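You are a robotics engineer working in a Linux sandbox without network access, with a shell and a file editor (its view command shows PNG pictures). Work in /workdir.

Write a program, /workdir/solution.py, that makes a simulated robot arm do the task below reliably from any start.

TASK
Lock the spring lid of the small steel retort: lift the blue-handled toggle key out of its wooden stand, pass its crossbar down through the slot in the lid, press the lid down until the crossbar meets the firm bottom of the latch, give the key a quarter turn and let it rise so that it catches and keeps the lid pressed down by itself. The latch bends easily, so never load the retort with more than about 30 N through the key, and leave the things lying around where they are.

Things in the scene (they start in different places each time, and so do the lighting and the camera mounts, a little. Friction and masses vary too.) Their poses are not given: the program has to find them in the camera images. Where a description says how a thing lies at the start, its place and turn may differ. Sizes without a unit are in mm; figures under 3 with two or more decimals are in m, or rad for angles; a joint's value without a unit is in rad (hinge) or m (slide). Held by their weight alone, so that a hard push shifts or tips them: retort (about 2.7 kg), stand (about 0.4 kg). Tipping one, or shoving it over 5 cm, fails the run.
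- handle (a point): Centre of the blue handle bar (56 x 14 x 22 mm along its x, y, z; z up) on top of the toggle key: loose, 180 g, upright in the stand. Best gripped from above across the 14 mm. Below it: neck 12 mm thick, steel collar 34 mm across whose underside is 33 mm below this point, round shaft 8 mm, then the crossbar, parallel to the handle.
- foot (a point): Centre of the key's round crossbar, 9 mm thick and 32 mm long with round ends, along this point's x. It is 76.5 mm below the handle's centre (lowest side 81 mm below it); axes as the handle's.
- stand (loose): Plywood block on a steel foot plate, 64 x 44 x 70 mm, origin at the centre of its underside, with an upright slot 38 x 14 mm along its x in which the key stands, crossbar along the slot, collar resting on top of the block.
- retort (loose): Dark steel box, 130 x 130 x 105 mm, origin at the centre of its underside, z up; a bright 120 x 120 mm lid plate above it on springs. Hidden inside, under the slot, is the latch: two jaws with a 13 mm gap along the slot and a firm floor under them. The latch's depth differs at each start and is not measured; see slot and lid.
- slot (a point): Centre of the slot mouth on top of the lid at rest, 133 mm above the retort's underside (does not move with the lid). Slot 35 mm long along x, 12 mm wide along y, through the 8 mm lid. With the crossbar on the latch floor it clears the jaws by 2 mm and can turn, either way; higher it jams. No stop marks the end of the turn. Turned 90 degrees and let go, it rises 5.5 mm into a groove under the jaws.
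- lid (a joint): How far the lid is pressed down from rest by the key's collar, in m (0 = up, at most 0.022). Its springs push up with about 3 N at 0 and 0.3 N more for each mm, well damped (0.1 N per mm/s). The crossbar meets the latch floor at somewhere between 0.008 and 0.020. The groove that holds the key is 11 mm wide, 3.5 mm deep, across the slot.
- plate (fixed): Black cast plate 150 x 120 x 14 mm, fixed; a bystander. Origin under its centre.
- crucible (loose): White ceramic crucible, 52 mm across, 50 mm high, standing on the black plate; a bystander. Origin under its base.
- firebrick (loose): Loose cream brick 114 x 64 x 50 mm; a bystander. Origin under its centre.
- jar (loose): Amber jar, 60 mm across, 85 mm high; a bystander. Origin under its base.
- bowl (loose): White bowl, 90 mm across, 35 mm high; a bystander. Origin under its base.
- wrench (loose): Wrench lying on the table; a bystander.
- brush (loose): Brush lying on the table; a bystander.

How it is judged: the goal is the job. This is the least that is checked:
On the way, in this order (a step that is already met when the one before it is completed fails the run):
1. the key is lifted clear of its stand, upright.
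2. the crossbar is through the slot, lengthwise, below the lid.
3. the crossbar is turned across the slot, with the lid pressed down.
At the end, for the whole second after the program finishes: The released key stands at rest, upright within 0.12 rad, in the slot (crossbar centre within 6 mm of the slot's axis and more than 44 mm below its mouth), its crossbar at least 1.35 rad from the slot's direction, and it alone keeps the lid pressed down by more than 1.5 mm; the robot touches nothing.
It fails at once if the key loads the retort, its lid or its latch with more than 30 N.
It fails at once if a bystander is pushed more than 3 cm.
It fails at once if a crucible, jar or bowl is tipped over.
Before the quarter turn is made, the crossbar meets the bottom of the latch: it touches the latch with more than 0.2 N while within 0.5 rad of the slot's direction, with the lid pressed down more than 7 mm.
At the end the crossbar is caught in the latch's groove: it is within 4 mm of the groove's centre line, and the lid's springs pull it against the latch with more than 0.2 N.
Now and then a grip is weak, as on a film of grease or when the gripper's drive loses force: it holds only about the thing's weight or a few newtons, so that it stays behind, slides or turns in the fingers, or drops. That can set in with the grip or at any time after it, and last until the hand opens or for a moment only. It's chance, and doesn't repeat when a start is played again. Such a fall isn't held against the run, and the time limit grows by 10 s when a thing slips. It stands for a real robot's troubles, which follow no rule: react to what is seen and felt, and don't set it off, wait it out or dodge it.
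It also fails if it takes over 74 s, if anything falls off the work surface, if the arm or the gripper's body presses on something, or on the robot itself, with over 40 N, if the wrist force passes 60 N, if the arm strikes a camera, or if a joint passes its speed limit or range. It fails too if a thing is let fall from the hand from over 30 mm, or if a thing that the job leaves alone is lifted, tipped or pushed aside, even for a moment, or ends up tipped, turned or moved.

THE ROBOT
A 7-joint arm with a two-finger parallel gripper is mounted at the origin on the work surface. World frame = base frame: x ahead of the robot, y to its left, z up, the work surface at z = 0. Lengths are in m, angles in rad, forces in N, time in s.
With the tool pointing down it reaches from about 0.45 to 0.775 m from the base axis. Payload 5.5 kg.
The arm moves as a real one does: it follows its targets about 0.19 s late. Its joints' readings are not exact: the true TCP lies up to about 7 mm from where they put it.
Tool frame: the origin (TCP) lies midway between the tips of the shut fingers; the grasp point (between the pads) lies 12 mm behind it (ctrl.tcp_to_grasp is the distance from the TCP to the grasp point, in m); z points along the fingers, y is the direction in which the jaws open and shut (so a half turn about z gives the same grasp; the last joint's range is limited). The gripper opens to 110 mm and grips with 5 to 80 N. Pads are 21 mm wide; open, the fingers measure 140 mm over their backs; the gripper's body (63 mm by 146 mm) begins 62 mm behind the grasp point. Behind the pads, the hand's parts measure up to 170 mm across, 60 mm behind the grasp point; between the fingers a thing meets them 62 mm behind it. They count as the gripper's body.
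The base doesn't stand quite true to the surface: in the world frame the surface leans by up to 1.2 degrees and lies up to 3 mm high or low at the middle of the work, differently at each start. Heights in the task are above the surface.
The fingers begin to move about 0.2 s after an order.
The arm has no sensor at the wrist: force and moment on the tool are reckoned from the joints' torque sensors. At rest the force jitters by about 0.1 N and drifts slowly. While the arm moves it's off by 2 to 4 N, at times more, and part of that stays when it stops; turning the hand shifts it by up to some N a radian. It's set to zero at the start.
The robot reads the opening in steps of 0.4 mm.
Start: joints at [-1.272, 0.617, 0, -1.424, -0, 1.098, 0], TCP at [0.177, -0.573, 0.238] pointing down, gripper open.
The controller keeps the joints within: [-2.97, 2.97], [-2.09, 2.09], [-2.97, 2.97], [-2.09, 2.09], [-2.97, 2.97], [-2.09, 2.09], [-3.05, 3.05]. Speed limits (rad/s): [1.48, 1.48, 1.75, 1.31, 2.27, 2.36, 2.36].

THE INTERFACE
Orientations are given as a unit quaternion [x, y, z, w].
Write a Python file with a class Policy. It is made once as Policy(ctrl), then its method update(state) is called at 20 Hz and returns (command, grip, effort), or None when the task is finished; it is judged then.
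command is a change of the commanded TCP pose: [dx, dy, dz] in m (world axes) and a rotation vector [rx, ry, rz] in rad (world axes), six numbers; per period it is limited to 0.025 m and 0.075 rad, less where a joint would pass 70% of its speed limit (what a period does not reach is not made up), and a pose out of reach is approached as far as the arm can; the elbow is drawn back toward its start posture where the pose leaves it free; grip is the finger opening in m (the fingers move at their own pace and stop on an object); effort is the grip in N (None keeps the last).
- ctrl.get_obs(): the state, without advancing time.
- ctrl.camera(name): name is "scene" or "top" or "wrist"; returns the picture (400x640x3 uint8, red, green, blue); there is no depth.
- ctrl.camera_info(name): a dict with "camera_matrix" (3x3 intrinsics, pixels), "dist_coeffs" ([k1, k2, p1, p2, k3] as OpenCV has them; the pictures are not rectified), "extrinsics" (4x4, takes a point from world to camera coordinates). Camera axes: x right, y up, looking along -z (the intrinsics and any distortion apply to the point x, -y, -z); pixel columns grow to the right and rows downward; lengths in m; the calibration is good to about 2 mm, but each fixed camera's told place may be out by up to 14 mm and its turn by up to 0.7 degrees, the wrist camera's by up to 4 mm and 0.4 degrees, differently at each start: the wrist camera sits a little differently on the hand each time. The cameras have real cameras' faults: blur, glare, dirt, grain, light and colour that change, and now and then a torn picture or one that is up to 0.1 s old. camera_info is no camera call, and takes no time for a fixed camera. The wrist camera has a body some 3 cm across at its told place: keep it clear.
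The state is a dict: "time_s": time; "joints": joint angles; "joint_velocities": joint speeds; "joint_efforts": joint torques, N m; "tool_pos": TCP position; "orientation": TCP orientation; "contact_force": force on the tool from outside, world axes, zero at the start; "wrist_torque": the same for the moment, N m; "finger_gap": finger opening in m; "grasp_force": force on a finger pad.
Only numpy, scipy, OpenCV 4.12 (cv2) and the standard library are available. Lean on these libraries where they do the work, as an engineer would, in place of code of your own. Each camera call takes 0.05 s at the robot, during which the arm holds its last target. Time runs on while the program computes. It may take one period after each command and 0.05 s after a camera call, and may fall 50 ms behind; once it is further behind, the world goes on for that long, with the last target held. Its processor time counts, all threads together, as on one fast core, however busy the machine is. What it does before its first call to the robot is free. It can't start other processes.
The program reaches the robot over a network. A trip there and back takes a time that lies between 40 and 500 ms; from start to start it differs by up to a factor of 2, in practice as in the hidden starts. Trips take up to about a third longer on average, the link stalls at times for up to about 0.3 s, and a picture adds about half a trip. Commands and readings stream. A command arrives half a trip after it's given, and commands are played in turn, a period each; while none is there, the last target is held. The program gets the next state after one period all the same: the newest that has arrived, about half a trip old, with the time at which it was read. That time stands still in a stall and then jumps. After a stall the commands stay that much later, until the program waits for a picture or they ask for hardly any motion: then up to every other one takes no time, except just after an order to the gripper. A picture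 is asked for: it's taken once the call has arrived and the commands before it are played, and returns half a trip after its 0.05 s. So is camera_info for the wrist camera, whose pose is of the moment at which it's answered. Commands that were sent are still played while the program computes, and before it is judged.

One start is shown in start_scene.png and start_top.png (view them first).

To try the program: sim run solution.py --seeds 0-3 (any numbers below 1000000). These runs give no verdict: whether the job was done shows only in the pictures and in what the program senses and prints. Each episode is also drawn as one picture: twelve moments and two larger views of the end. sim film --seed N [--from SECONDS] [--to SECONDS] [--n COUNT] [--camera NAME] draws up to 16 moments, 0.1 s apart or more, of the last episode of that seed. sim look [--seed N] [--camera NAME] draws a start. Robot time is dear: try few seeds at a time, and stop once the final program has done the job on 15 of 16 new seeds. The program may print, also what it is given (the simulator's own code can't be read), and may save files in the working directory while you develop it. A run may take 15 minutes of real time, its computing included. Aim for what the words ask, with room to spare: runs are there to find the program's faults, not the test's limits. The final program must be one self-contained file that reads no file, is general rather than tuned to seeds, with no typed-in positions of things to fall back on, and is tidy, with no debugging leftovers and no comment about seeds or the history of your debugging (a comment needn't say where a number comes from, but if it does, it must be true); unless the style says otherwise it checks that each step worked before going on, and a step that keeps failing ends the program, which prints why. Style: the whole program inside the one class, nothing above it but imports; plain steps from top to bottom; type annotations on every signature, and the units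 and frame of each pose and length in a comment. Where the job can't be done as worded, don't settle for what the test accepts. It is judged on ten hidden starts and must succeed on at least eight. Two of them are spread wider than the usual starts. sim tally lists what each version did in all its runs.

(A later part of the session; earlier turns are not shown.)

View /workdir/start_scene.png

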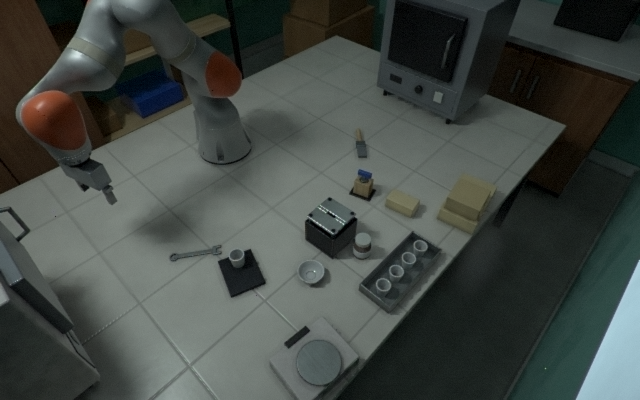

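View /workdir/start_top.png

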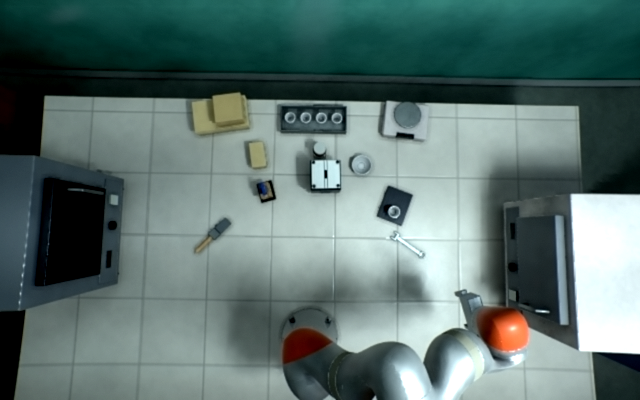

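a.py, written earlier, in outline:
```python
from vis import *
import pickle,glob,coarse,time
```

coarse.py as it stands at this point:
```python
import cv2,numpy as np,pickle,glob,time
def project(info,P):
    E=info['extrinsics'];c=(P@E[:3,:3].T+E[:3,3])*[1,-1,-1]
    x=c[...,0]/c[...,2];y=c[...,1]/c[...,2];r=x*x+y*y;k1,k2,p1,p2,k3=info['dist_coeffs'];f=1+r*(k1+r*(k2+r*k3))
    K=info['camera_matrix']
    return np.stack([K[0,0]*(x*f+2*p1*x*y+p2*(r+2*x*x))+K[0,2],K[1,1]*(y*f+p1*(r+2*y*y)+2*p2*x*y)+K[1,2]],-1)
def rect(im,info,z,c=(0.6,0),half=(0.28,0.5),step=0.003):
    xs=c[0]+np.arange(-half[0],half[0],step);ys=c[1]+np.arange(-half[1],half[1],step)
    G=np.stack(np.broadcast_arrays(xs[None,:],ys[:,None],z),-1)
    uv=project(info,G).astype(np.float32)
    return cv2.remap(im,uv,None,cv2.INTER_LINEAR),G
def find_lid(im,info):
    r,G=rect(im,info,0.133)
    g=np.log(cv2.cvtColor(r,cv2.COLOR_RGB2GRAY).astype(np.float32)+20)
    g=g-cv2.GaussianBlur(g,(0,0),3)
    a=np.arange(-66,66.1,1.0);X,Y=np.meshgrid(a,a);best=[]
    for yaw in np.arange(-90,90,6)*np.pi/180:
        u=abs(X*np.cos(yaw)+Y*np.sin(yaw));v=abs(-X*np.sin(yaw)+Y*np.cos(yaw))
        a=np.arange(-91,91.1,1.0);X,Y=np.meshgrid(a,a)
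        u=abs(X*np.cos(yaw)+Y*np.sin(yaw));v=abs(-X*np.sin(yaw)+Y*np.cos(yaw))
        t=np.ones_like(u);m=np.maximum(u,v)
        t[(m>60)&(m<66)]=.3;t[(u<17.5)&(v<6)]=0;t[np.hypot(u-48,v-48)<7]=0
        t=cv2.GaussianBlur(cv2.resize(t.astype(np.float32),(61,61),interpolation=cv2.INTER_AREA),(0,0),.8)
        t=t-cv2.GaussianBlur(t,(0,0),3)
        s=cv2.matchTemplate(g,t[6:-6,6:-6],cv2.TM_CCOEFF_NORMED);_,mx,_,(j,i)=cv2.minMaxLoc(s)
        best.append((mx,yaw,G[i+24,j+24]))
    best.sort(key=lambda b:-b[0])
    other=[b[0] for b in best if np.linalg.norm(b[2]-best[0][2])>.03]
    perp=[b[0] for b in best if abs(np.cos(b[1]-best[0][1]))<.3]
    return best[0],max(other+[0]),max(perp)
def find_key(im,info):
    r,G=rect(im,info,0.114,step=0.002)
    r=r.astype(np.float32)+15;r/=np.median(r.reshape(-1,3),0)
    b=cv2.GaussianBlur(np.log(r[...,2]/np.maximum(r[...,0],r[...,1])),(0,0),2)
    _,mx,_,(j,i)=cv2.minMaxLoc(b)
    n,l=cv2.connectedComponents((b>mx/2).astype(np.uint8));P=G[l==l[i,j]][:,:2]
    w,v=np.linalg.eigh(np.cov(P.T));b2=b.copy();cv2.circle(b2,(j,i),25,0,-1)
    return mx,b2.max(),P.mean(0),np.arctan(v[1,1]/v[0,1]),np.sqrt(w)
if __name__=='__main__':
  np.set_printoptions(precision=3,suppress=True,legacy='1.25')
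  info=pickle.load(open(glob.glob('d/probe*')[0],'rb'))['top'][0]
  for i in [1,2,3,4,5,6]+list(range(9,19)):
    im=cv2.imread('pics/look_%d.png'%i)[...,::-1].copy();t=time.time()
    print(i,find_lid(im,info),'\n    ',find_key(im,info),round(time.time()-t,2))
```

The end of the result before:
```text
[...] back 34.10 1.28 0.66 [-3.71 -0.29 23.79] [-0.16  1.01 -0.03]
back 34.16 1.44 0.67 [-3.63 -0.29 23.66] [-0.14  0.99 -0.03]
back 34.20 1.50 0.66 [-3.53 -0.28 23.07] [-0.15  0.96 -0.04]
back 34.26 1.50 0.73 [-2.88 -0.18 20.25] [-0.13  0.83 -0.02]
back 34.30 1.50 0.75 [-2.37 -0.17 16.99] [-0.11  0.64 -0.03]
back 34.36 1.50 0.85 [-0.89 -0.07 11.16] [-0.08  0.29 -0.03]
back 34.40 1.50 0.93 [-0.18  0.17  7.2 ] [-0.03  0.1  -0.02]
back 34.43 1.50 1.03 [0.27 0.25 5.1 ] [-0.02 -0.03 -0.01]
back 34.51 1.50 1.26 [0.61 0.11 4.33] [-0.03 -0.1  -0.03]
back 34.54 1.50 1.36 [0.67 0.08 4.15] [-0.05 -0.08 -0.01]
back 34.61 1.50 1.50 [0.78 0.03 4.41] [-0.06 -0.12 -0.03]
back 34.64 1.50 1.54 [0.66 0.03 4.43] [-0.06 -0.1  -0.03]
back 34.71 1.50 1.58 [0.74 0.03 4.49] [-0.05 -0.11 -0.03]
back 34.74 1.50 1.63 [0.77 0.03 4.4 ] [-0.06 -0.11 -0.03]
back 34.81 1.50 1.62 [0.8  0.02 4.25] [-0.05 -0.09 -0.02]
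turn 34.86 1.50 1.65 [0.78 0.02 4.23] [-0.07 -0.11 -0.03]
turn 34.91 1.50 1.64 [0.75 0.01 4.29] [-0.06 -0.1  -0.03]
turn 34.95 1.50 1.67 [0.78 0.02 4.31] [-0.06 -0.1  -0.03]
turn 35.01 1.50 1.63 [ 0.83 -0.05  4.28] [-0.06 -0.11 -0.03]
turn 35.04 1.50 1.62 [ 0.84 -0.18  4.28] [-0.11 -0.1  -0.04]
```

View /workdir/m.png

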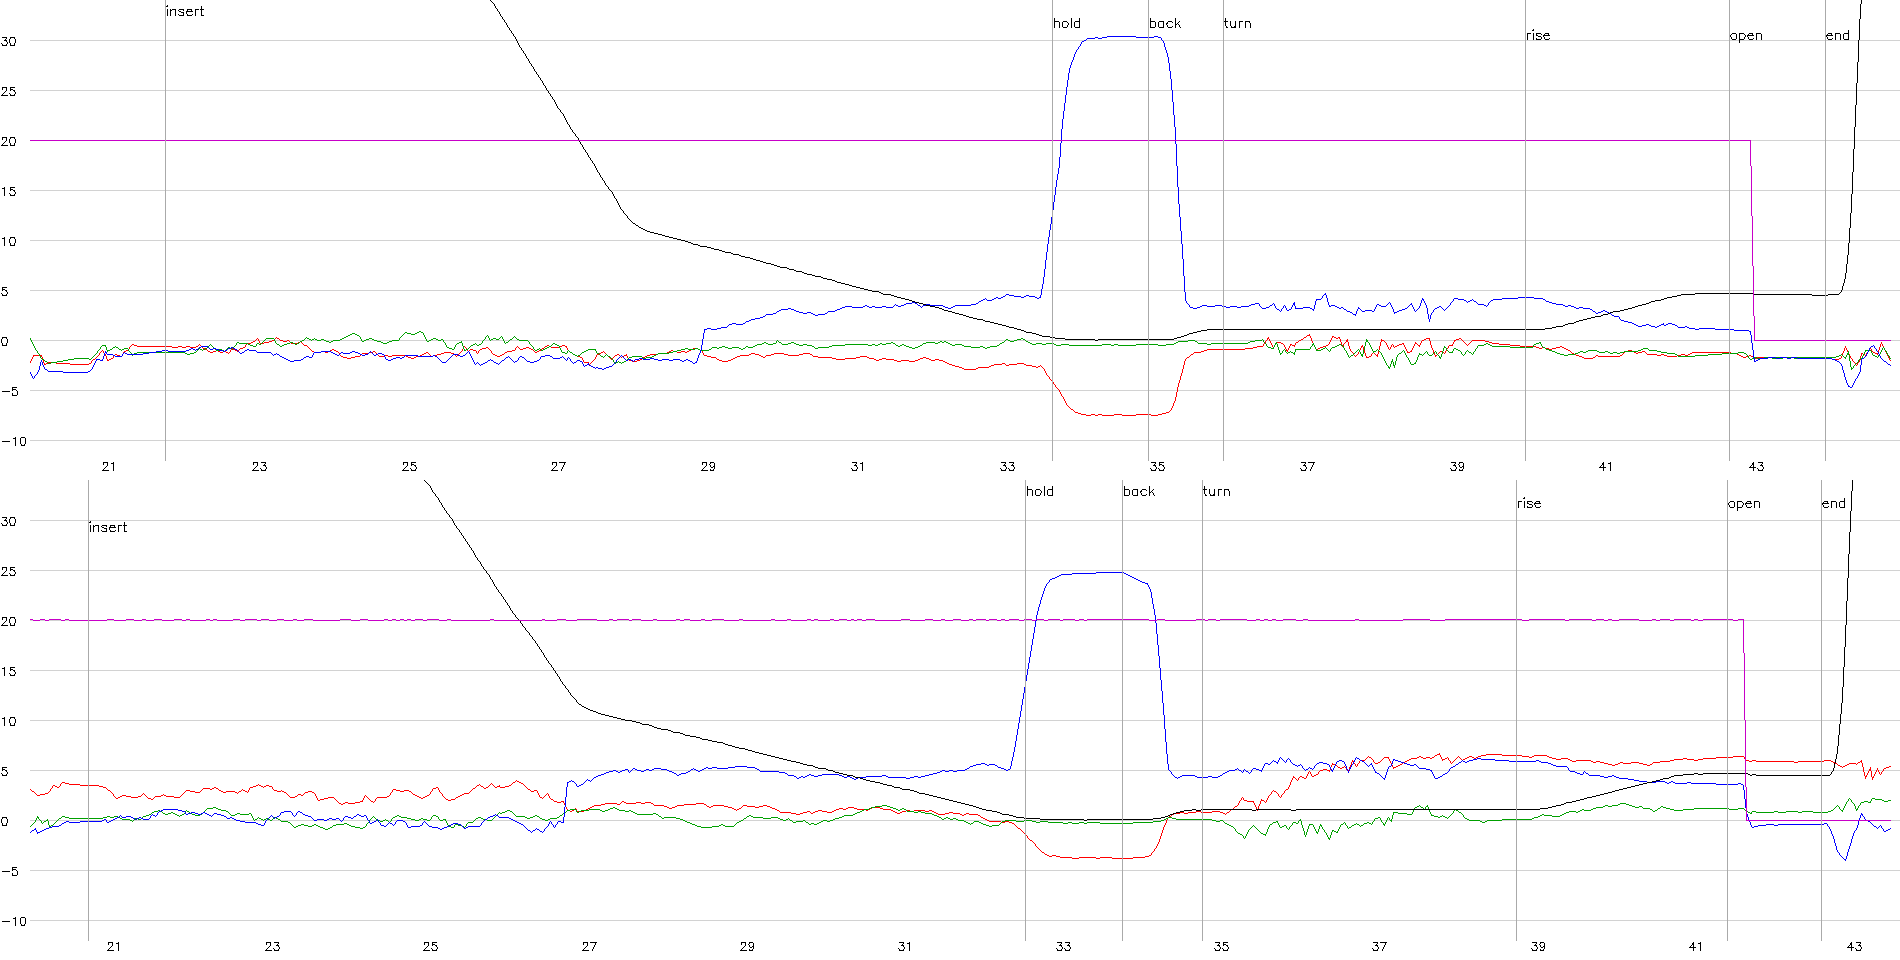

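```bash
cd /workdir; cat > solution.py <<'E'
import itertools
from collections.abc import Generator, Sequence
from typing import Any

import cv2
import numpy as np
from scipy.ndimage import map_coordinates
from scipy.optimize import least_squares
from scipy.spatial.transform import Rotation


class Policy:
    """Locks the retort's spring lid with the toggle key; _job lists the steps.

    Units are m, rad, N and s; picture positions are in px. A pose is a 4x4 matrix
    that takes points from a thing's frame to the world frame, unless noted otherwise.
      hand frame: origin at the TCP, z up along the fingers, wrist camera on the +x side
      lid frame:  origin at the slot's mouth at rest, x along the slot, z up
      key frame:  origin at the handle's centre, x along handle and crossbar, z up
    "Depth" is how far the collar's underside is below the slot's mouth.
    A step is a generator that sets the targets and yields once per control period.
    """

    PERIOD = 0.05  # s
    LID_HEIGHT = 0.133  # m above the surface
    HANDLE_HEIGHT = 0.103  # m above the surface, key in its stand
    HANDLE_HALF = (0.028, 0.007, 0.011)  # m, key frame
    HANDLE_ROUNDING = 0.003  # m, radius of the handle's edges
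    COLLAR = 0.033  # m from the handle's centre down to the collar's underside
    SHANK = 0.048  # m from the collar's underside down to the crossbar's
    SLOT_HALF = (0.0175, 0.006)  # m, lid frame
    BOLT_AT = (0.050, 0.050, 0.001)  # m, lid frame, mirrored into the four corners
    BOLT_RADIUS = 0.0065  # m
    GROOVE_RISE = 0.0055  # m from the latch floor up into the groove
    GRIP_DEPTH = 0.014  # m from the handle's centre down to the TCP
    GRIP_FORCE = 30.0  # N
    OPEN = 0.07  # m between the fingers
    SLIP = 3.0  # px that the held handle may shift in the wrist picture

    def __init__(self, ctrl: Any) -> None:
        self.ctrl = ctrl
        self.state = ctrl.get_obs()
        self.target = self._hand()  # commanded hand pose
        self.opening = self.OPEN  # commanded finger opening, m
        self.lens = ctrl.camera_info("wrist")
        # Wrist camera's pose in the hand frame: as told, and as calibrated on the lid.
        self.told_mount = np.linalg.inv(self.lens["extrinsics"] @ self.target)
        self.mount = self.told_mount
        self.lid = np.eye(4)  # lid pose
        self.held = np.eye(4)  # key's pose in the hand frame
        self.held_shift = 0.0  # px, the handle's end in the wrist picture when just gripped
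        self.free_depth = 0.0065  # m, depth down to which there is surely no latch floor
        self.floor_depth: float | None = None  # m, once the floor has been felt
        self.steps = self._job()

    def update(self, state: dict) -> tuple[np.ndarray, float, float] | None:
        self.state = state
        before = self.target
        try:
            next(self.steps)
        except StopIteration:
            return None
        except RuntimeError as reason:
            print(f"Giving up: {reason}")
            return None
        shift = self.target[:3, 3] - before[:3, 3]  # m, world axes
        turn = Rotation.from_matrix(self.target[:3, :3] @ before[:3, :3].T).as_rotvec()
        return np.r_[shift, turn], self.opening, self.GRIP_FORCE

    # ------------------------------------------------------------------ the job

    def _job(self) -> Generator[None, None, None]:
        places = self._survey()
        yield from self._measure_lid()
        key = yield from self._find_key(places)
        for _ in range(5):
            trouble = yield from self._lock(key)
            if trouble:
                print(f"{self.state['time_s']:.1f} s: {trouble}; letting go to look again")
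            yield from self._release()
            key = yield from self._find_key([self.target @ self.held, key])
            if self._is_locked(key):
                print("The lid is locked.")
                return
        raise RuntimeError("the lid is still not locked after five grips")

    def _lock(self, key: np.ndarray) -> Generator[None, None, str]:
        """Carry the job on from the given key pose. Returns what went wrong, or ""."""
        if not (yield from self._grip(key)):
            return "the fingers missed the handle"
        if not self._is_in_slot(key):
            if not (yield from self._lift(key)):
                return "the key slipped while it was lifted"
            if not (yield from self._insert()):
                return "the key slipped on the way into the slot"
        if not (yield from self._press()):
            return "the key slipped before it met the latch floor"
        if not (yield from self._turn()):
            return "the key jammed in the turn"
        yield from self._let_rise()
        return ""

    def _survey(self) -> list[np.ndarray]:
        """Place the lid roughly with the fixed cameras; return likely key poses, best first."""
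        best, places = 0.0, []
        for camera in ("top", "scene", "top", "scene"):
            picture, info = self.ctrl.camera(camera), self.ctrl.camera_info(camera)
            # The area within reach in front of the robot: centre and half sizes, m, world.
            centre, half = (0.55, 0.0), (0.33, 0.6)
            score, lid = self._spot_lid(picture, info, centre, half)
            if score > best:
                best, self.lid = score, lid
            places += self._spot_blue(picture, info, centre, half)
            if best > 0.5 and max(blue for blue, _ in places) > 0.15:
                break
        if best < 0.35:
            raise RuntimeError("the fixed cameras do not show the retort")
        return [pose for _, pose in sorted(places, key=lambda place: -place[0])[:3]]

    def _measure_lid(self) -> Generator[None, None, None]:
        """View the lid from three sides: this fixes both its pose and the camera's mount."""
        outward = self._pose(self.lid[:3, 3], (0, 0, self._bearing(self.lid)))
        views = []
        for side in (-1.5, 0.0, 1.5, 0.75, -0.75):  # rad about the vertical
            yield from self._move(outward @ self._turned(side) @ self._pose((-0.025, 0, 0.11)))
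            for _ in range(3):
                picture, hand = self._picture()
                info = dict(self.lens, extrinsics=np.linalg.inv(hand @ self.mount))
                _, rough = self._spot_lid(picture, info, self.lid[:2, 3], (0.13, 0.13))
                marks = self._see_marks(picture, hand, rough)
                if len(marks) >= 4:
                    self.lid = rough
                    views.append((hand, marks))
                    break
            if len(views) >= 3 and self._fit_lid(views) < 0.8:
                self.lid = self._facing_out(self.lid)
                return
        raise RuntimeError("the wrist camera's views of the lid do not agree")

    def _find_key(self, places: list[np.ndarray]) -> Generator[None, None, np.ndarray]:
        """Look for the upright key at each of the given poses in turn; return its pose."""
        for place in places:
            key = yield from self._measure_key(place)
            if key is not None:
                return key
        raise RuntimeError("the key is not to be seen upright, in its stand or in the slot")

    def _measure_key(self, place: np.ndarray) -> Generator[None, None, np.ndarray | None]:
        """Fit the handle in a view from its side and a view from its end."""
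        key = self._upright(place)
        side = 1.2 if self._yaw(np.linalg.inv(key) @ self.target) > 0 else -1.2  # rad
        views = []
        for turn in (side, 0.0):
            yield from self._travel(key @ self._pose((0, 0, 0.065), (0, 0, turn)))
            for _ in range(3):
                picture, hand = self._picture()
                view = (self._blueness(picture), hand)
                rough = self._spot_handle(picture, hand, key)
                if rough is None:
                    continue
                fitted, agreement = self._fit_handle(views + [view], key if views else rough)
                if agreement > 0.6:
                    key = fitted
                    views.append(view)
                    break
            else:
                return None
        return key

    def _grip(self, key: np.ndarray) -> Generator[None, None, bool]:
        yield from self._move(key @ self._pose((0, 0, -self.GRIP_DEPTH)), speed=0.15)
        self.held = np.linalg.inv(self.target) @ key
        self.opening = 0.0
        for _ in range(40):
            yield
            if self.state["grasp_force"] > 0.8 * self.GRIP_FORCE:
                break
        yield from self._wait(0.15)
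        shift = self._handle_shift()
        self.held_shift = shift or 0.0
        return self._is_holding() and shift is not None

    def _lift(self, key: np.ndarray) -> Generator[None, None, bool]:
        """Raise the key, check the grip while the stand still guides it, then lift it clear."""
        start = self.target
        yield from self._move(start @ self._pose((0, 0, 0.035)), speed=0.1)
        if self._has_slipped():
            if self._is_holding():
                yield from self._feel(-0.035, speed=0.015, lead=0.003, jump=2.5)
            return False
        clear = self._pose((0, 0, self._hand_for(-self.SHANK - 0.025)[2, 3] - start[2, 3]))
        yield from self._move(clear @ start, speed=0.25, settle=False)
        return True

    def _insert(self) -> Generator[None, None, bool]:
        """Carry the key over the slot and lower it until its collar lands on the lid."""
        aim = np.zeros(3)  # m, lid frame: correction to where the crossbar is thought to be
        search = [0.0025, -0.0025, 0.005, -0.005, 0.0075]  # m along the slot
        for along in search:
            yield from self._move(self._hand_for(-self.SHANK - 0.025, aim=aim))
            slipped = self._has_slipped()
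            if not self._is_holding():
                return False
            if not slipped:
                near = self._hand_for(-self.SHANK - 0.005, aim=aim)
                yield from self._move(near, speed=0.08, settle=False)
            free = self._force()
            touch = yield from self._feel(self._depth(self.target) - 0.004, 0.014, 0.004, 2.2)
            if touch is None or not self._is_holding():
                return False
            if self._depth(touch) > -0.025:
                if slipped or abs(self._depth(touch)) > 0.004:
                    return False
                # The collar has just landed, which fixes the key's height in the hand.
                self.held = self._pose((0, 0, self._depth(touch))) @ self.held
                return True
            # The crossbar is on the slot's rim, which pushes it toward the opening.
            yield from self._wait(0.4)
            push = (self._force() - free) * [1, 1, 0]  # N, lid frame
            if np.linalg.norm(push) > 2.0:
                aim = aim + 0.0015 * push / np.linalg.norm(push)
            else:
                aim = np.array([along, 0.0, 0.0])
        raise RuntimeError("the crossbar does not pass through the slot")

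    def _press(self) -> Generator[None, None, bool]:
        """Press the lid down until the crossbar meets the latch floor, then ease off it."""
        turn = self._yaw(np.linalg.inv(self.lid) @ self.target @ self.held)
        under_jaws = self.floor_depth is not None and abs(np.sin(turn)) > 0.25
        if not under_jaws:
            turn = np.pi * round(turn / np.pi)
            yield from self._move(self._hand_for(self.free_depth, turn), speed=0.012)
        while self._depth(self.target) < 0.023:
            if self._has_slipped():
                break
            self.free_depth = max(self.free_depth, self._depth(self.target) - 0.0025)
            # The floor is stiff (about 30 N/mm), so the lead sets the peak load.
            touch = yield from self._feel(-0.004, speed=0.0014, lead=0.0004, jump=2.2)
            if touch is not None:
                self.target = self._hand_for(self._depth(touch) - 0.0008, turn)
                yield from self._wait(0.5)
                if self._has_slipped():
                    break
                self.floor_depth = self._depth(touch)
                return True
        return False

    def _turn(self) -> Generator[None, None, bool]:
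        """Turn the crossbar across the slot: slowly until it is under the jaws."""
        start = self.target
        turn = self._yaw(np.linalg.inv(self.lid) @ start @ self.held)
        outward = self._bearing(self.lid) - self._yaw(self.lid)
        nearest = turn if abs(np.sin(turn)) > 0.25 else outward
        goal = np.copysign(np.pi / 2, nearest)
        depth, moment = self._depth(start), self.state["wrist_torque"][2]
        while turn != goal:
            step = self.PERIOD * (0.3 if abs(np.sin(turn)) < 0.35 else 0.9)  # rad
            turn = goal if abs(goal - turn) < step else turn + np.copysign(step, goal - turn)
            self.target = self._hand_for(depth, turn)
            yield
            if abs(self.state["wrist_torque"][2] - moment) > 0.5:  # N m
                yield from self._move(start)
                return False
        yield from self._settle()
        return True

    def _let_rise(self) -> Generator[None, None, None]:
        """Follow the key up into the groove; the springs lift it the last millimetre."""
        rise = self._depth(self.target) - (self.floor_depth - self.GROOVE_RISE + 0.001)
        touch = yield from self._feel(rise, speed=0.0018, lead=0.0005, jump=3.0)
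        if touch is not None:
            self.target = touch @ self._pose((0, 0, -0.0003))
        yield from self._wait(0.3)

    def _release(self) -> Generator[None, None, None]:
        self.opening = self.OPEN
        for _ in range(40):
            yield
            if self.state["finger_gap"] > 0.05:
                return
        raise RuntimeError("the fingers do not open")

    # ------------------------------------------------------------------ checks

    def _is_holding(self) -> bool:
        return abs(self.state["finger_gap"] - 2 * self.HANDLE_HALF[1]) < 0.003

    def _has_slipped(self) -> bool:
        """Whether the key has left its place in the hand, in two pictures running."""
        for _ in range(2):
            shift = self._handle_shift()
            if shift is not None and abs(shift - self.held_shift) < self.SLIP:
                return not self._is_holding()
        return True

    def _is_in_slot(self, key: np.ndarray) -> bool:
        return bool(np.linalg.norm((np.linalg.inv(self.lid) @ key)[:2, 3]) < 0.016)

    def _is_locked(self, key: np.ndarray) -> bool:
        """Whether the free key stands across the slot at the height of the groove."""
        if self.floor_depth is None:
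            return False
        seen = np.linalg.inv(self.lid) @ key  # key's pose in the lid frame
        depth = self.COLLAR - seen[2, 3]
        return bool(np.linalg.norm(seen[:2, 3]) < 0.004
                    and abs(np.cos(self._yaw(seen))) < 0.15
                    and abs(depth - (self.floor_depth - self.GROOVE_RISE)) < 0.003)

    # ------------------------------------------------------------------ motion

    def _wait(self, seconds: float) -> Generator[None, None, None]:
        for _ in range(round(seconds / self.PERIOD)):
            yield

    def _settle(self) -> Generator[None, None, None]:
        """Wait for the arm to reach its target, making up what the controller cut short."""
        goal = self.target
        for _ in range(3):
            for _ in range(30):
                yield
                error = np.linalg.inv(goal) @ self._hand()
                offset = np.linalg.norm(error[:3, 3])  # m
                angle = Rotation.from_matrix(error[:3, :3]).magnitude()
                if offset < 0.0005 and angle < 0.003:
                    return
            if offset < 0.001 and angle < 0.01:
                return
            self.target = self._hand()
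            yield from self._move(goal, settle=False)
        raise RuntimeError("the arm does not reach its target")

    def _move(self, goal: np.ndarray, speed: float = 0.35,
              settle: bool = True) -> Generator[None, None, None]:
        """Take the hand to a pose along an arc about the base, at up to `speed` m/s."""
        start = self.target
        turn = Rotation.from_matrix(goal[:3, :3] @ start[:3, :3].T).as_rotvec()
        ends = np.array([[np.hypot(*pose[:2, 3]), self._bearing(pose), pose[2, 3]]
                         for pose in (start, goal)])  # radius m, bearing rad, height m
        sweep = ends[1, 1] - ends[0, 1]
        twist = self._off_outward(goal) - self._off_outward(start)  # rad of the last joint
        turn = Rotation.from_matrix(
            (self._turned(-sweep - twist) @ goal)[:3, :3] @ start[:3, :3].T).as_rotvec()
        seconds = max(np.linalg.norm(goal[:3, 3] - start[:3, 3]) / speed, abs(sweep) / 0.8,
                      abs(twist) / 1.3, abs(sweep + twist) / 1.3, np.linalg.norm(turn) / 0.6, 0.1)
        pace = np.convolve(np.ones(int(np.ceil(seconds / self.PERIOD))), np.ones(6))
        for share in np.cumsum(pace) / pace.sum():
            radius, bearing, height = ends[0] + share * (ends[1] - ends[0])
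            pose = self._turned(share * (sweep + twist)) @ self._pose(rotvec=share * turn) @ start
            pose[:3, 3] = radius * np.cos(bearing), radius * np.sin(bearing), height
            self.target = pose
            yield
        if settle:
            yield from self._settle()

    def _travel(self, goal: np.ndarray) -> Generator[None, None, None]:
        """Take the empty hand to a pose, passing above the key and the retort."""
        far = np.linalg.norm(goal[:2, 3] - self.target[:2, 3]) > 0.03
        height = max(goal[2, 3], self.lid[2, 3] + 0.08 if far else 0.0)  # m, world
        if self.target[2, 3] < height - 0.015:
            lift = self._pose((0, 0, height - self.target[2, 3]))
            yield from self._move(lift @ self.target, speed=0.2, settle=False)
        if goal[2, 3] < height:
            yield from self._move(self._pose((0, 0, height - goal[2, 3])) @ goal, settle=False)
        yield from self._move(goal)

    def _feel(self, distance: float, speed: float, lead: float,
              jump: float) -> Generator[None, None, np.ndarray | None]:
        """Move `distance` m along the hand's z until the opposing force jumps by `jump` N.

        The target never runs more than `lead` m ahead of the last reading, which bounds
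        the overshoot whatever the link's delay. Returns the hand's pose at the jump.
        """
        sense, start = np.sign(distance), self.target
        sag = np.clip(sense * (np.linalg.inv(start) @ self._hand())[2, 3], -0.0004, 0.0)  # m
        gone, forces, last_time = 0.0, [], None
        for _ in range(round((3 * abs(distance) / speed + 2) / self.PERIOD)):
            if self.state["time_s"] != last_time:
                last_time = self.state["time_s"]
                forces.append(-sense * self._force()[2])
            if len(forces) > 3 and forces[-1] - np.median(forces[-10:-2]) > jump:
                return self._hand()
            reached = sense * (np.linalg.inv(start) @ self._hand())[2, 3] - sag
            if reached > abs(distance) - 0.0002 or not self._is_holding():
                break
            gone = max(gone, min(gone + speed * self.PERIOD, reached + lead, abs(distance)))
            self.target = start @ self._pose((0, 0, sense * gone))
            yield
        return None

    # ------------------------------------------------------------------ vision

    def _picture(self) -> tuple[np.ndarray, np.ndarray]:
        """A wrist picture and the hand's pose in it; the arm must be at rest."""
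        picture = self.ctrl.camera("wrist")
        self.state = self.ctrl.get_obs()
        return picture, self._hand()

    def _project(self, lens: dict, to_camera: np.ndarray, points: np.ndarray) -> np.ndarray:
        """Pixels of points (m, any shape x 3) in the frame that `to_camera` starts from."""
        seen = (points @ to_camera[:3, :3].T + to_camera[:3, 3]) * [1, -1, -1]
        pixels, _ = cv2.projectPoints(seen.reshape(-1, 1, 3), np.zeros(3), np.zeros(3),
                                      lens["camera_matrix"], lens["dist_coeffs"])
        return pixels.reshape(*points.shape[:-1], 2)

    def _plan_view(self, picture: np.ndarray, info: dict, centre: Sequence[float],
                   half: Sequence[float], height: float,
                   cell: float) -> tuple[np.ndarray, np.ndarray]:
        """Resample a picture on a level grid (m, world); also returns the grid's points."""
        xs, ys = (c + np.arange(-h, h, cell) for c, h in zip(centre, half))
        grid = np.stack(np.broadcast_arrays(xs[None, :], ys[:, None], height), axis=-1)
        pixels = self._project(info, info["extrinsics"], grid).astype(np.float32)
        plan = cv2.remap(picture, pixels, None, cv2.INTER_LINEAR, borderMode=cv2.BORDER_REPLICATE)
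        return plan.astype(np.float32), grid

    def _spot_lid(self, picture: np.ndarray, info: dict, centre: Sequence[float],
                  half: Sequence[float]) -> tuple[float, np.ndarray]:
        """Match a drawing of the lid against a plan view. Returns the score and lid pose."""
        cell, reach = 0.003, 24  # m; cells from the drawing's centre to its border
        plan, grid = self._plan_view(cv2.blur(picture, (2, 2)) if half[0] < 0.2 else picture,
                                     info, centre, half, self.LID_HEIGHT, cell)
        grey = np.log(plan.mean(axis=2) + 20)
        grey -= cv2.GaussianBlur(grey, (0, 0), 3)
        x, y = np.abs(np.mgrid[-90:91, -90:91][::-1]) / 1000  # m, lid frame
        drawing = np.ones(x.shape, np.float32)
        drawing[abs(np.maximum(x, y) - 0.063) < 0.003] = 0.3
        drawing[(x < self.SLOT_HALF[0]) & (y < self.SLOT_HALF[1])] = 0
        drawing[np.hypot(x - self.BOLT_AT[0], y - self.BOLT_AT[1]) < self.BOLT_RADIUS] = 0
        drawing = cv2.GaussianBlur(drawing, (0, 0), 2.5)
        drawing -= cv2.GaussianBlur(drawing, (0, 0), 9)
        best = (-1.0, np.eye(4))
        for degrees in range(-90, 90, 4):
            warp = cv2.getRotationMatrix2D((90, 90), -degrees, 0.001 / cell)
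            warp[:, 2] += reach - 90
            pattern = cv2.warpAffine(drawing, warp, (2 * reach + 1,) * 2)
            _, score, _, (col, row) = cv2.minMaxLoc(
                cv2.matchTemplate(grey, pattern, cv2.TM_CCOEFF_NORMED))
            if score > best[0]:
                best = score, self._pose(grid[row + reach, col + reach],
                                         (0, 0, np.radians(degrees)))
        return best

    def _spot_blue(self, picture: np.ndarray, info: dict, centre: Sequence[float],
                   half: Sequence[float]) -> list[tuple[float, np.ndarray]]:
        """The bluest small spots at the handle's height: their contrast and key poses."""
        plan, grid = self._plan_view(picture, info, centre, half, self.HANDLE_HEIGHT, 0.003)
        blue = np.log((plan[..., 2] + 25) / (plan[..., :2].mean(axis=2) + 25))
        blue = cv2.GaussianBlur(blue, (0, 0), 1.5) - cv2.GaussianBlur(blue, (0, 0), 6)
        spots = []
        for _ in range(3):
            _, contrast, _, (col, row) = cv2.minMaxLoc(blue)
            spots.append((contrast, self._blob_pose(blue > contrast / 2, grid, row, col)))
            cv2.circle(blue, (col, row), 25, 0, -1)
        return spots

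    def _spot_handle(self, picture: np.ndarray, hand: np.ndarray,
                     key: np.ndarray) -> np.ndarray | None:
        """Rough key pose from the blue patch that a wrist picture shows near `key`."""
        info = dict(self.lens, extrinsics=np.linalg.inv(hand @ self.mount))
        plan, grid = self._plan_view(picture, info, key[:2, 3], (0.08, 0.08), key[2, 3], 0.001)
        plan = cv2.GaussianBlur(plan, (0, 0), 1.5) + 10
        blue = np.log(plan[..., 2] / plan[..., :2].max(axis=2))
        blue -= np.median(blue)
        _, contrast, _, (col, row) = cv2.minMaxLoc(cv2.blur(blue, (9, 9)))
        if contrast < 0.15:
            return None
        rough = self._upright(self._blob_pose(blue > 0.4 * contrast, grid, row, col))
        return rough if rough[:3, 0] @ key[:3, 0] > 0 else rough @ self._turned(np.pi)

    def _blob_pose(self, mask: np.ndarray, grid: np.ndarray, row: int, col: int) -> np.ndarray:
        """Pose at the centre of the mask's blob at (row, col), with x along the blob."""
        _, labels = cv2.connectedComponents(mask.astype(np.uint8))
        points = grid[labels == labels[row, col]]
        axis = np.linalg.svd(points - points.mean(axis=0), full_matrices=False)[2][0]
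        return self._pose(points.mean(axis=0), (0, 0, np.arctan2(axis[1], axis[0])))

    def _outline(self, to_camera: np.ndarray,
                 points: np.ndarray) -> tuple[np.ndarray, np.ndarray, np.ndarray]:
        """Sample a convex body's outline in the wrist picture.

        Returns the samples in m in the body's frame, their pixels and outward normals.
        """
        pixels = self._project(self.lens, to_camera, points)
        first = cv2.convexHull(pixels.astype(np.float32), returnPoints=False)[:, 0]
        second = np.roll(first, -1)
        sides = pixels[second] - pixels[first]
        lengths = np.linalg.norm(sides, axis=1)
        starts = np.r_[0, np.cumsum(lengths)]
        along = np.arange(1.0, starts[-1], 2.0)  # px
        side = np.searchsorted(starts, along) - 1
        share = ((along - starts[side]) / lengths[side])[:, None]
        samples = points[first[side]] * (1 - share) + points[second[side]] * share
        normals = sides[side, ::-1] * [1, -1] / lengths[side, None]
        return samples, self._project(self.lens, to_camera, samples), normals

    def _edges(self, image: np.ndarray, pixels: np.ndarray, normals: np.ndarray,
               reach: float) -> tuple[np.ndarray, np.ndarray]:
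        """Offset (px) and strength of the steepest fall of `image` along each normal."""
        steps = np.arange(-reach, reach + 0.01, 0.25)
        lines = pixels[:, None] + steps[None, :, None] * normals[:, None]
        values = map_coordinates(image, [lines[..., 1], lines[..., 0]], order=1, mode="nearest")
        fall = values[:, :-6] - values[:, 6:]
        peak, strength = fall.argmax(axis=1), fall.max(axis=1)
        weights = np.clip(fall - 0.6 * strength[:, None], 0, None) + 1e-9
        weights *= abs(np.arange(fall.shape[1]) - peak[:, None]) <= 8
        inside = (peak > 0) & (peak < fall.shape[1] - 1)
        return weights @ steps[3:-3] / weights.sum(axis=1), strength * inside

    def _marks(self) -> list[np.ndarray]:
        """Outlines of the lid's dark marks, the slot and four bolts (m, lid frame)."""
        corners = np.array([[x, y, 1] for x in (-1, 1) for y in (-1, 1)])
        angles = np.linspace(0, 2 * np.pi, 16, endpoint=False)
        ring = self.BOLT_RADIUS * np.c_[np.cos(angles), np.sin(angles), 0 * angles]
        return [corners * [*self.SLOT_HALF, 0]] + [ring + c * self.BOLT_AT for c in corners]

    def _see_marks(self, picture: np.ndarray, hand: np.ndarray,
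                   lid: np.ndarray) -> list[tuple[np.ndarray, np.ndarray]]:
        """Centre (m, lid frame) and measured pixel of each mark that is clearly seen."""
        darkness = -cv2.GaussianBlur(picture.mean(axis=2), (0, 0), 0.7)
        to_camera = np.linalg.inv(hand @ self.mount) @ lid
        found = []
        for mark in self._marks():
            _, pixels, normals = self._outline(to_camera, mark)
            design = np.c_[normals, np.ones(len(normals))]  # shift and swelling, px
            shift = np.zeros(2)
            for reach in (9, 6, 4, 3):
                offsets, strength = self._edges(darkness, pixels + shift, normals, reach)
                clear = strength > max(0.3 * np.median(strength), 1.0)
                if clear.mean() < 0.4:
                    break
                fit = least_squares(lambda x: design[clear] @ x - offsets[clear], np.zeros(3),
                                    jac=lambda x: design[clear], loss="soft_l1", f_scale=0.4)
                shift += fit.x[:2]
            else:
                if np.sum(abs(fit.fun) < 0.7) > 0.6 * len(pixels) and abs(fit.x[2]) < 2:
                    centre = mark.mean(axis=0)
                    found.append((centre, self._project(self.lens, to_camera, centre) + shift))
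        return found

    def _fit_lid(self, views: list[tuple[np.ndarray, list]]) -> float:
        """Adjust lid pose and camera mount to the marks; returns the typical error in px."""
        start = self.lid

        def poses(x: np.ndarray) -> tuple[np.ndarray, np.ndarray]:
            return start @ self._pose(x[:3], x[3:6]), self.told_mount @ self._pose(x[6:9], x[9:])

        def errors(x: np.ndarray) -> np.ndarray:
            lid, mount = poses(x)
            # Expected sizes of the mount's shift (m) and turn (rad) and the lid's lean (rad).
            rows = [0.3 * np.r_[x[6:9] / 0.0025, x[9:] / 0.004, lid[:2, 2] / 0.015]]
            for hand, marks in views:
                centres, pixels = map(np.array, zip(*marks))
                to_camera = np.linalg.inv(hand @ mount) @ lid
                rows.append((self._project(self.lens, to_camera, centres) - pixels).ravel())
            return np.concatenate(rows)

        fit = least_squares(errors, np.zeros(12), loss="soft_l1", f_scale=0.5, x_scale=0.003)
        self.lid, self.mount = poses(fit.x)
        return float(np.percentile(abs(fit.fun[8:]), 80))

    def _blueness(self, picture: np.ndarray) -> np.ndarray:
        colour = cv2.GaussianBlur(picture.astype(np.float32), (0, 0), 0.8)
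        colour /= np.median(colour[::8, ::8].reshape(-1, 3), axis=0) + 1
        blue = colour[..., 2] - colour[..., :2].max(axis=2)
        return np.maximum(blue, 0.3 * blue)

    def _handle_points(self) -> np.ndarray:
        """Points on the handle's rounded corners (m, key frame)."""
        rays = np.array([r for r in itertools.product((0, 0.5, 1), repeat=3) if max(r) == 1])
        rays /= np.linalg.norm(rays, axis=1, keepdims=True)
        corner = self.HANDLE_HALF + self.HANDLE_ROUNDING * (rays - 1)
        return np.vstack([corner * signs for signs in itertools.product((-1, 1), repeat=3)])

    def _fit_handle(self, views: list[tuple[np.ndarray, np.ndarray]],
                    key: np.ndarray) -> tuple[np.ndarray, float]:
        """Fit the handle's outline to (blueness, hand pose) views, keeping the key upright.

        Returns the key's pose and the share of the outline that matches in the worst view.
        """
        points = self._handle_points()
        cameras = [np.linalg.inv(hand @ self.mount) @ key for _, hand in views]
        # Unknowns and their expected sizes: shift (m, key frame), turn (rad), swelling (px).
        x, sizes = np.zeros(5), np.array([0.02, 0.02, 0.002 if len(views) < 2 else 0.01, 0.3, 1])

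        def errors(x: np.ndarray) -> list[np.ndarray]:
            change = self._pose(x[:3], (0, 0, x[3]))
            return [((self._project(self.lens, camera @ change, samples) - pixels) * normals)
                    .sum(axis=1) + x[4] for camera, (samples, pixels, normals, _) in
                    zip(cameras, edges)]

        for reach in (14, 8, 4, 4):
            edges = []
            for camera, (blue, _) in zip(cameras, views):
                samples, pixels, normals = self._outline(
                    camera @ self._pose(x[:3], (0, 0, x[3])), points)
                offsets, strength = self._edges(blue, pixels, normals, reach)
                clear = strength > 0.25 * np.percentile(strength, 75)
                if clear.sum() < 20:
                    return key, 0.0
                pixels = pixels + offsets[:, None] * normals
                edges.append((samples[clear], pixels[clear], normals[clear], len(clear)))
            x = least_squares(lambda x: np.concatenate([3 * x / sizes] + errors(x)), x,
                              loss="soft_l1", f_scale=0.5, x_scale=sizes, ftol=1e-4).x
        agreement = min(np.sum(abs(e) < 1.5) / edge[3] for e, edge in zip(errors(x), edges))
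        return key @ self._pose(x[:3], (0, 0, x[3])), float(agreement)

    def _handle_shift(self) -> float | None:
        """How far (px) the held handle's near end is seen from where it is thought to be."""
        picture, _ = self._picture()
        to_camera = np.linalg.inv(self.mount) @ self.held
        _, pixels, normals = self._outline(to_camera, self._handle_points())
        end = normals[:, 1] < -0.9
        offsets, strength = self._edges(self._blueness(picture), pixels[end], normals[end], 25)
        return float(np.median(offsets)) if np.median(strength) > 0.02 else None

    # ------------------------------------------------------------------ frames

    def _pose(self, shift: Sequence[float] = (0, 0, 0),
              rotvec: Sequence[float] = (0, 0, 0)) -> np.ndarray:
        pose = np.eye(4)
        pose[:3, :3] = Rotation.from_rotvec(rotvec).as_matrix()
        pose[:3, 3] = shift
        return pose

    def _turned(self, angle: float) -> np.ndarray:
        return self._pose(rotvec=(0, 0, angle))

    def _yaw(self, pose: np.ndarray) -> float:
        return float(np.arctan2(pose[1, 0], pose[0, 0]))

    def _bearing(self, pose: np.ndarray) -> float:
        """Direction from the robot's base to a pose (rad, world)."""
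        return float(np.arctan2(pose[1, 3], pose[0, 3]))

    def _off_outward(self, pose: np.ndarray) -> float:
        """Angle of a pose's x from the direction away from the robot's base (rad)."""
        return self._yaw(self._turned(-self._bearing(pose)) @ pose)

    def _facing_out(self, pose: np.ndarray) -> np.ndarray:
        """The pose or its half turn, whichever keeps the last joint nearer its middle."""
        return pose if abs(self._off_outward(pose)) < np.pi / 2 else pose @ self._turned(np.pi)

    def _upright(self, place: np.ndarray) -> np.ndarray:
        """The key pose nearest to `place` that stands square on the lid or in the stand."""
        seen = np.linalg.inv(self.lid) @ place  # lid frame
        if self._is_in_slot(place):
            depth = 0.0 if self.floor_depth is None else self.COLLAR - seen[2, 3]
            height = self.COLLAR - np.clip(depth, 0.0, 0.02)
        else:
            height = self.HANDLE_HEIGHT - self.LID_HEIGHT
        key = self.lid @ self._pose((*seen[:2, 3], height), (0, 0, self._yaw(seen)))
        return self._facing_out(key)

    def _hand(self) -> np.ndarray:
        """The hand's pose as last read."""
        tool = self._pose(self.state["tool_pos"],
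                          Rotation.from_quat(self.state["orientation"]).as_rotvec())
        return tool @ np.diag([-1.0, 1.0, -1.0, 1.0])

    def _force(self) -> np.ndarray:
        """The force on the hand as last read (N, lid frame)."""
        return self.lid[:3, :3].T @ self.state["contact_force"]

    def _hand_for(self, depth: float, turn: float = 0.0,
                  aim: Sequence[float] = (0, 0, 0)) -> np.ndarray:
        """Hand pose that holds the key on the slot's axis, `aim` (m, lid frame) aside."""
        key = self._pose(np.add(aim, (0, 0, self.COLLAR - depth)), (0, 0, turn))
        return self.lid @ key @ np.linalg.inv(self.held)

    def _depth(self, hand: np.ndarray) -> float:
        """Depth (m) of the held key for a hand pose."""
        return float(self.COLLAR - (np.linalg.inv(self.lid) @ hand @ self.held)[2, 3])
E
cat > off.py <<'E'
import pickle,glob,cv2,numpy as np,time
from solution import Policy
np.set_printoptions(precision=3,suppress=True,linewidth=170,legacy='1.25')
def make(shots):
    p=Policy.__new__(Policy);p.floor_depth=None
    w=[s for s in shots if s[1]=='wrist'][0];p.lens=w[3]
    D=pickle.load(open(glob.glob('d/probe*')[0],'rb'));p.state=D['st'];p.told_mount=p.mount=np.linalg.inv(D['wrist'][0]['extrinsics']@p._hand());return p
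def hand(p,st): p.state=st;return p._hand()
if __name__=='__main__':
  info=pickle.load(open(glob.glob('d/probe*')[0],'rb'))['top'][0];p=Policy.__new__(Policy)
  L=[(i,cv2.imread('pics/look_%d.png'%i)[...,::-1].copy(),info) for i in [1,2,3,4,5,6]+list(range(9,19))]
  for f in sorted(glob.glob('d/e*')): L+=[(s[1],s[2],s[3]) for s in pickle.load(open(f,'rb'))[0] if s[1]!='wrist']
  for i,im,info in L:
    t=time.time();sc,l=p._spot_lid(im,info,(.55,0),(.33,.6));b=p._spot_blue(im,info,(.55,0),(.33,.6))
    print(i,round(sc,2),l[:2,3],round(p._yaw(l),2),[round(x[0],2) for x in b],b[0][1][:2,3],round(p._yaw(b[0][1]),2),round(time.time()-t,2))
E
python3 off.py
```

```text
1 0.67 [ 0.556 -0.006] -0.52 [0.42, 0.09, 0.07] [ 0.486 -0.236] 0.33 0.1
2 0.75 [0.658 0.06 ] 0.45 [0.39, 0.18, 0.17] [ 0.605 -0.289] -0.2 0.08
3 0.7 [ 0.643 -0.039] -0.45 [0.61, 0.15, 0.14] [ 0.579 -0.281] 2.54 0.08
4 0.78 [0.496 0.027] 0.03 [0.56, 0.14, 0.11] [ 0.478 -0.247] -0.39 0.08
5 0.8 [0.541 0.027] -0.45 [0.55, 0.08, 0.07] [ 0.468 -0.244] 2.69 0.08
6 0.77 [0.526 0.072] -0.24 [0.29, 0.25, 0.18] [0.404 0.314] 2.43 0.08
9 0.77 [ 0.538 -0.06 ] -0.17 [0.63, 0.11, 0.08] [0.524 0.244] 2.96 0.08
10 0.76 [ 0.505 -0.039] -0.31 [0.6, 0.12, 0.11] [ 0.445 -0.357] 0.34 0.08
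11 0.59 [ 0.679 -0.042] 0.24 [0.6, 0.15, 0.11] [0.676 0.183] -0.17 0.08
12 0.69 [0.574 0.003] 0.31 [0.28, 0.18, 0.13] [0.5   0.321] 0.56 0.08
13 0.67 [0.67  0.048] -0.38 [0.46, 0.17, 0.11] [ 0.564 -0.168] 0.35 0.08
14 0.8 [ 0.433 -0.093] -0.45 [0.3, 0.07, 0.06] [0.377 0.21 ] 2.73 0.08
15 0.69 [0.58  0.024] -0.31 [0.44, 0.14, 0.11] [ 0.566 -0.273] 2.57 0.08
16 0.73 [0.649 0.012] -0.24 [0.47, 0.08, 0.08] [ 0.594 -0.272] 2.48 0.08
17 0.68 [0.7   0.036] 0.31 [0.46, 0.11, 0.1] [0.636 0.337] 0.19 0.08
18 0.75 [ 0.595 -0.012] -0.45 [0.55, 0.14, 0.1] [0.534 0.217] -0.23 0.08
top 0.75 [0.466 0.039] 0.1 [0.54, 0.14, 0.11] [ 0.459 -0.237] -0.39 0.08
scene 0.39 [ 0.724 -0.471] -1.57 [0.25, 0.07, 0.05] [ 0.473 -0.234] 2.67 0.08
top 0.8 [0.529 0.051] -0.45 [0.55, 0.08, 0.07] [ 0.463 -0.226] 2.69 0.08
scene 0.37 [ 0.589 -0.42 ] -1.57 [0.18, 0.07, 0.06] [ 0.45  -0.224] 2.72 0.08
top 0.68 [ 0.649 -0.033] -0.38 [0.61, 0.16, 0.14] [ 0.591 -0.284] 2.6 0.08
scene 0.36 [ 0.382 -0.213] 0.03 [0.29, 0.07, 0.06] [ 0.58  -0.277] 2.61 0.08
top 0.67 [ 0.556 -0.006] -0.52 [0.42, 0.1, 0.07] [ 0.486 -0.236] 0.34 0.08
scene 0.36 [ 0.697 -0.477] -1.57 [0.23, 0.04, 0.03] [ 0.459 -0.226] 0.05 0.08
top 0.76 [0.646 0.087] 0.45 [0.4, 0.18, 0.17] [ 0.591 -0.263] -0.19 0.08
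scene 0.45 [0.664 0.066] 0.45 [0.23, 0.07, 0.06] [ 0.613 -0.29 ] 2.92 0.08
```

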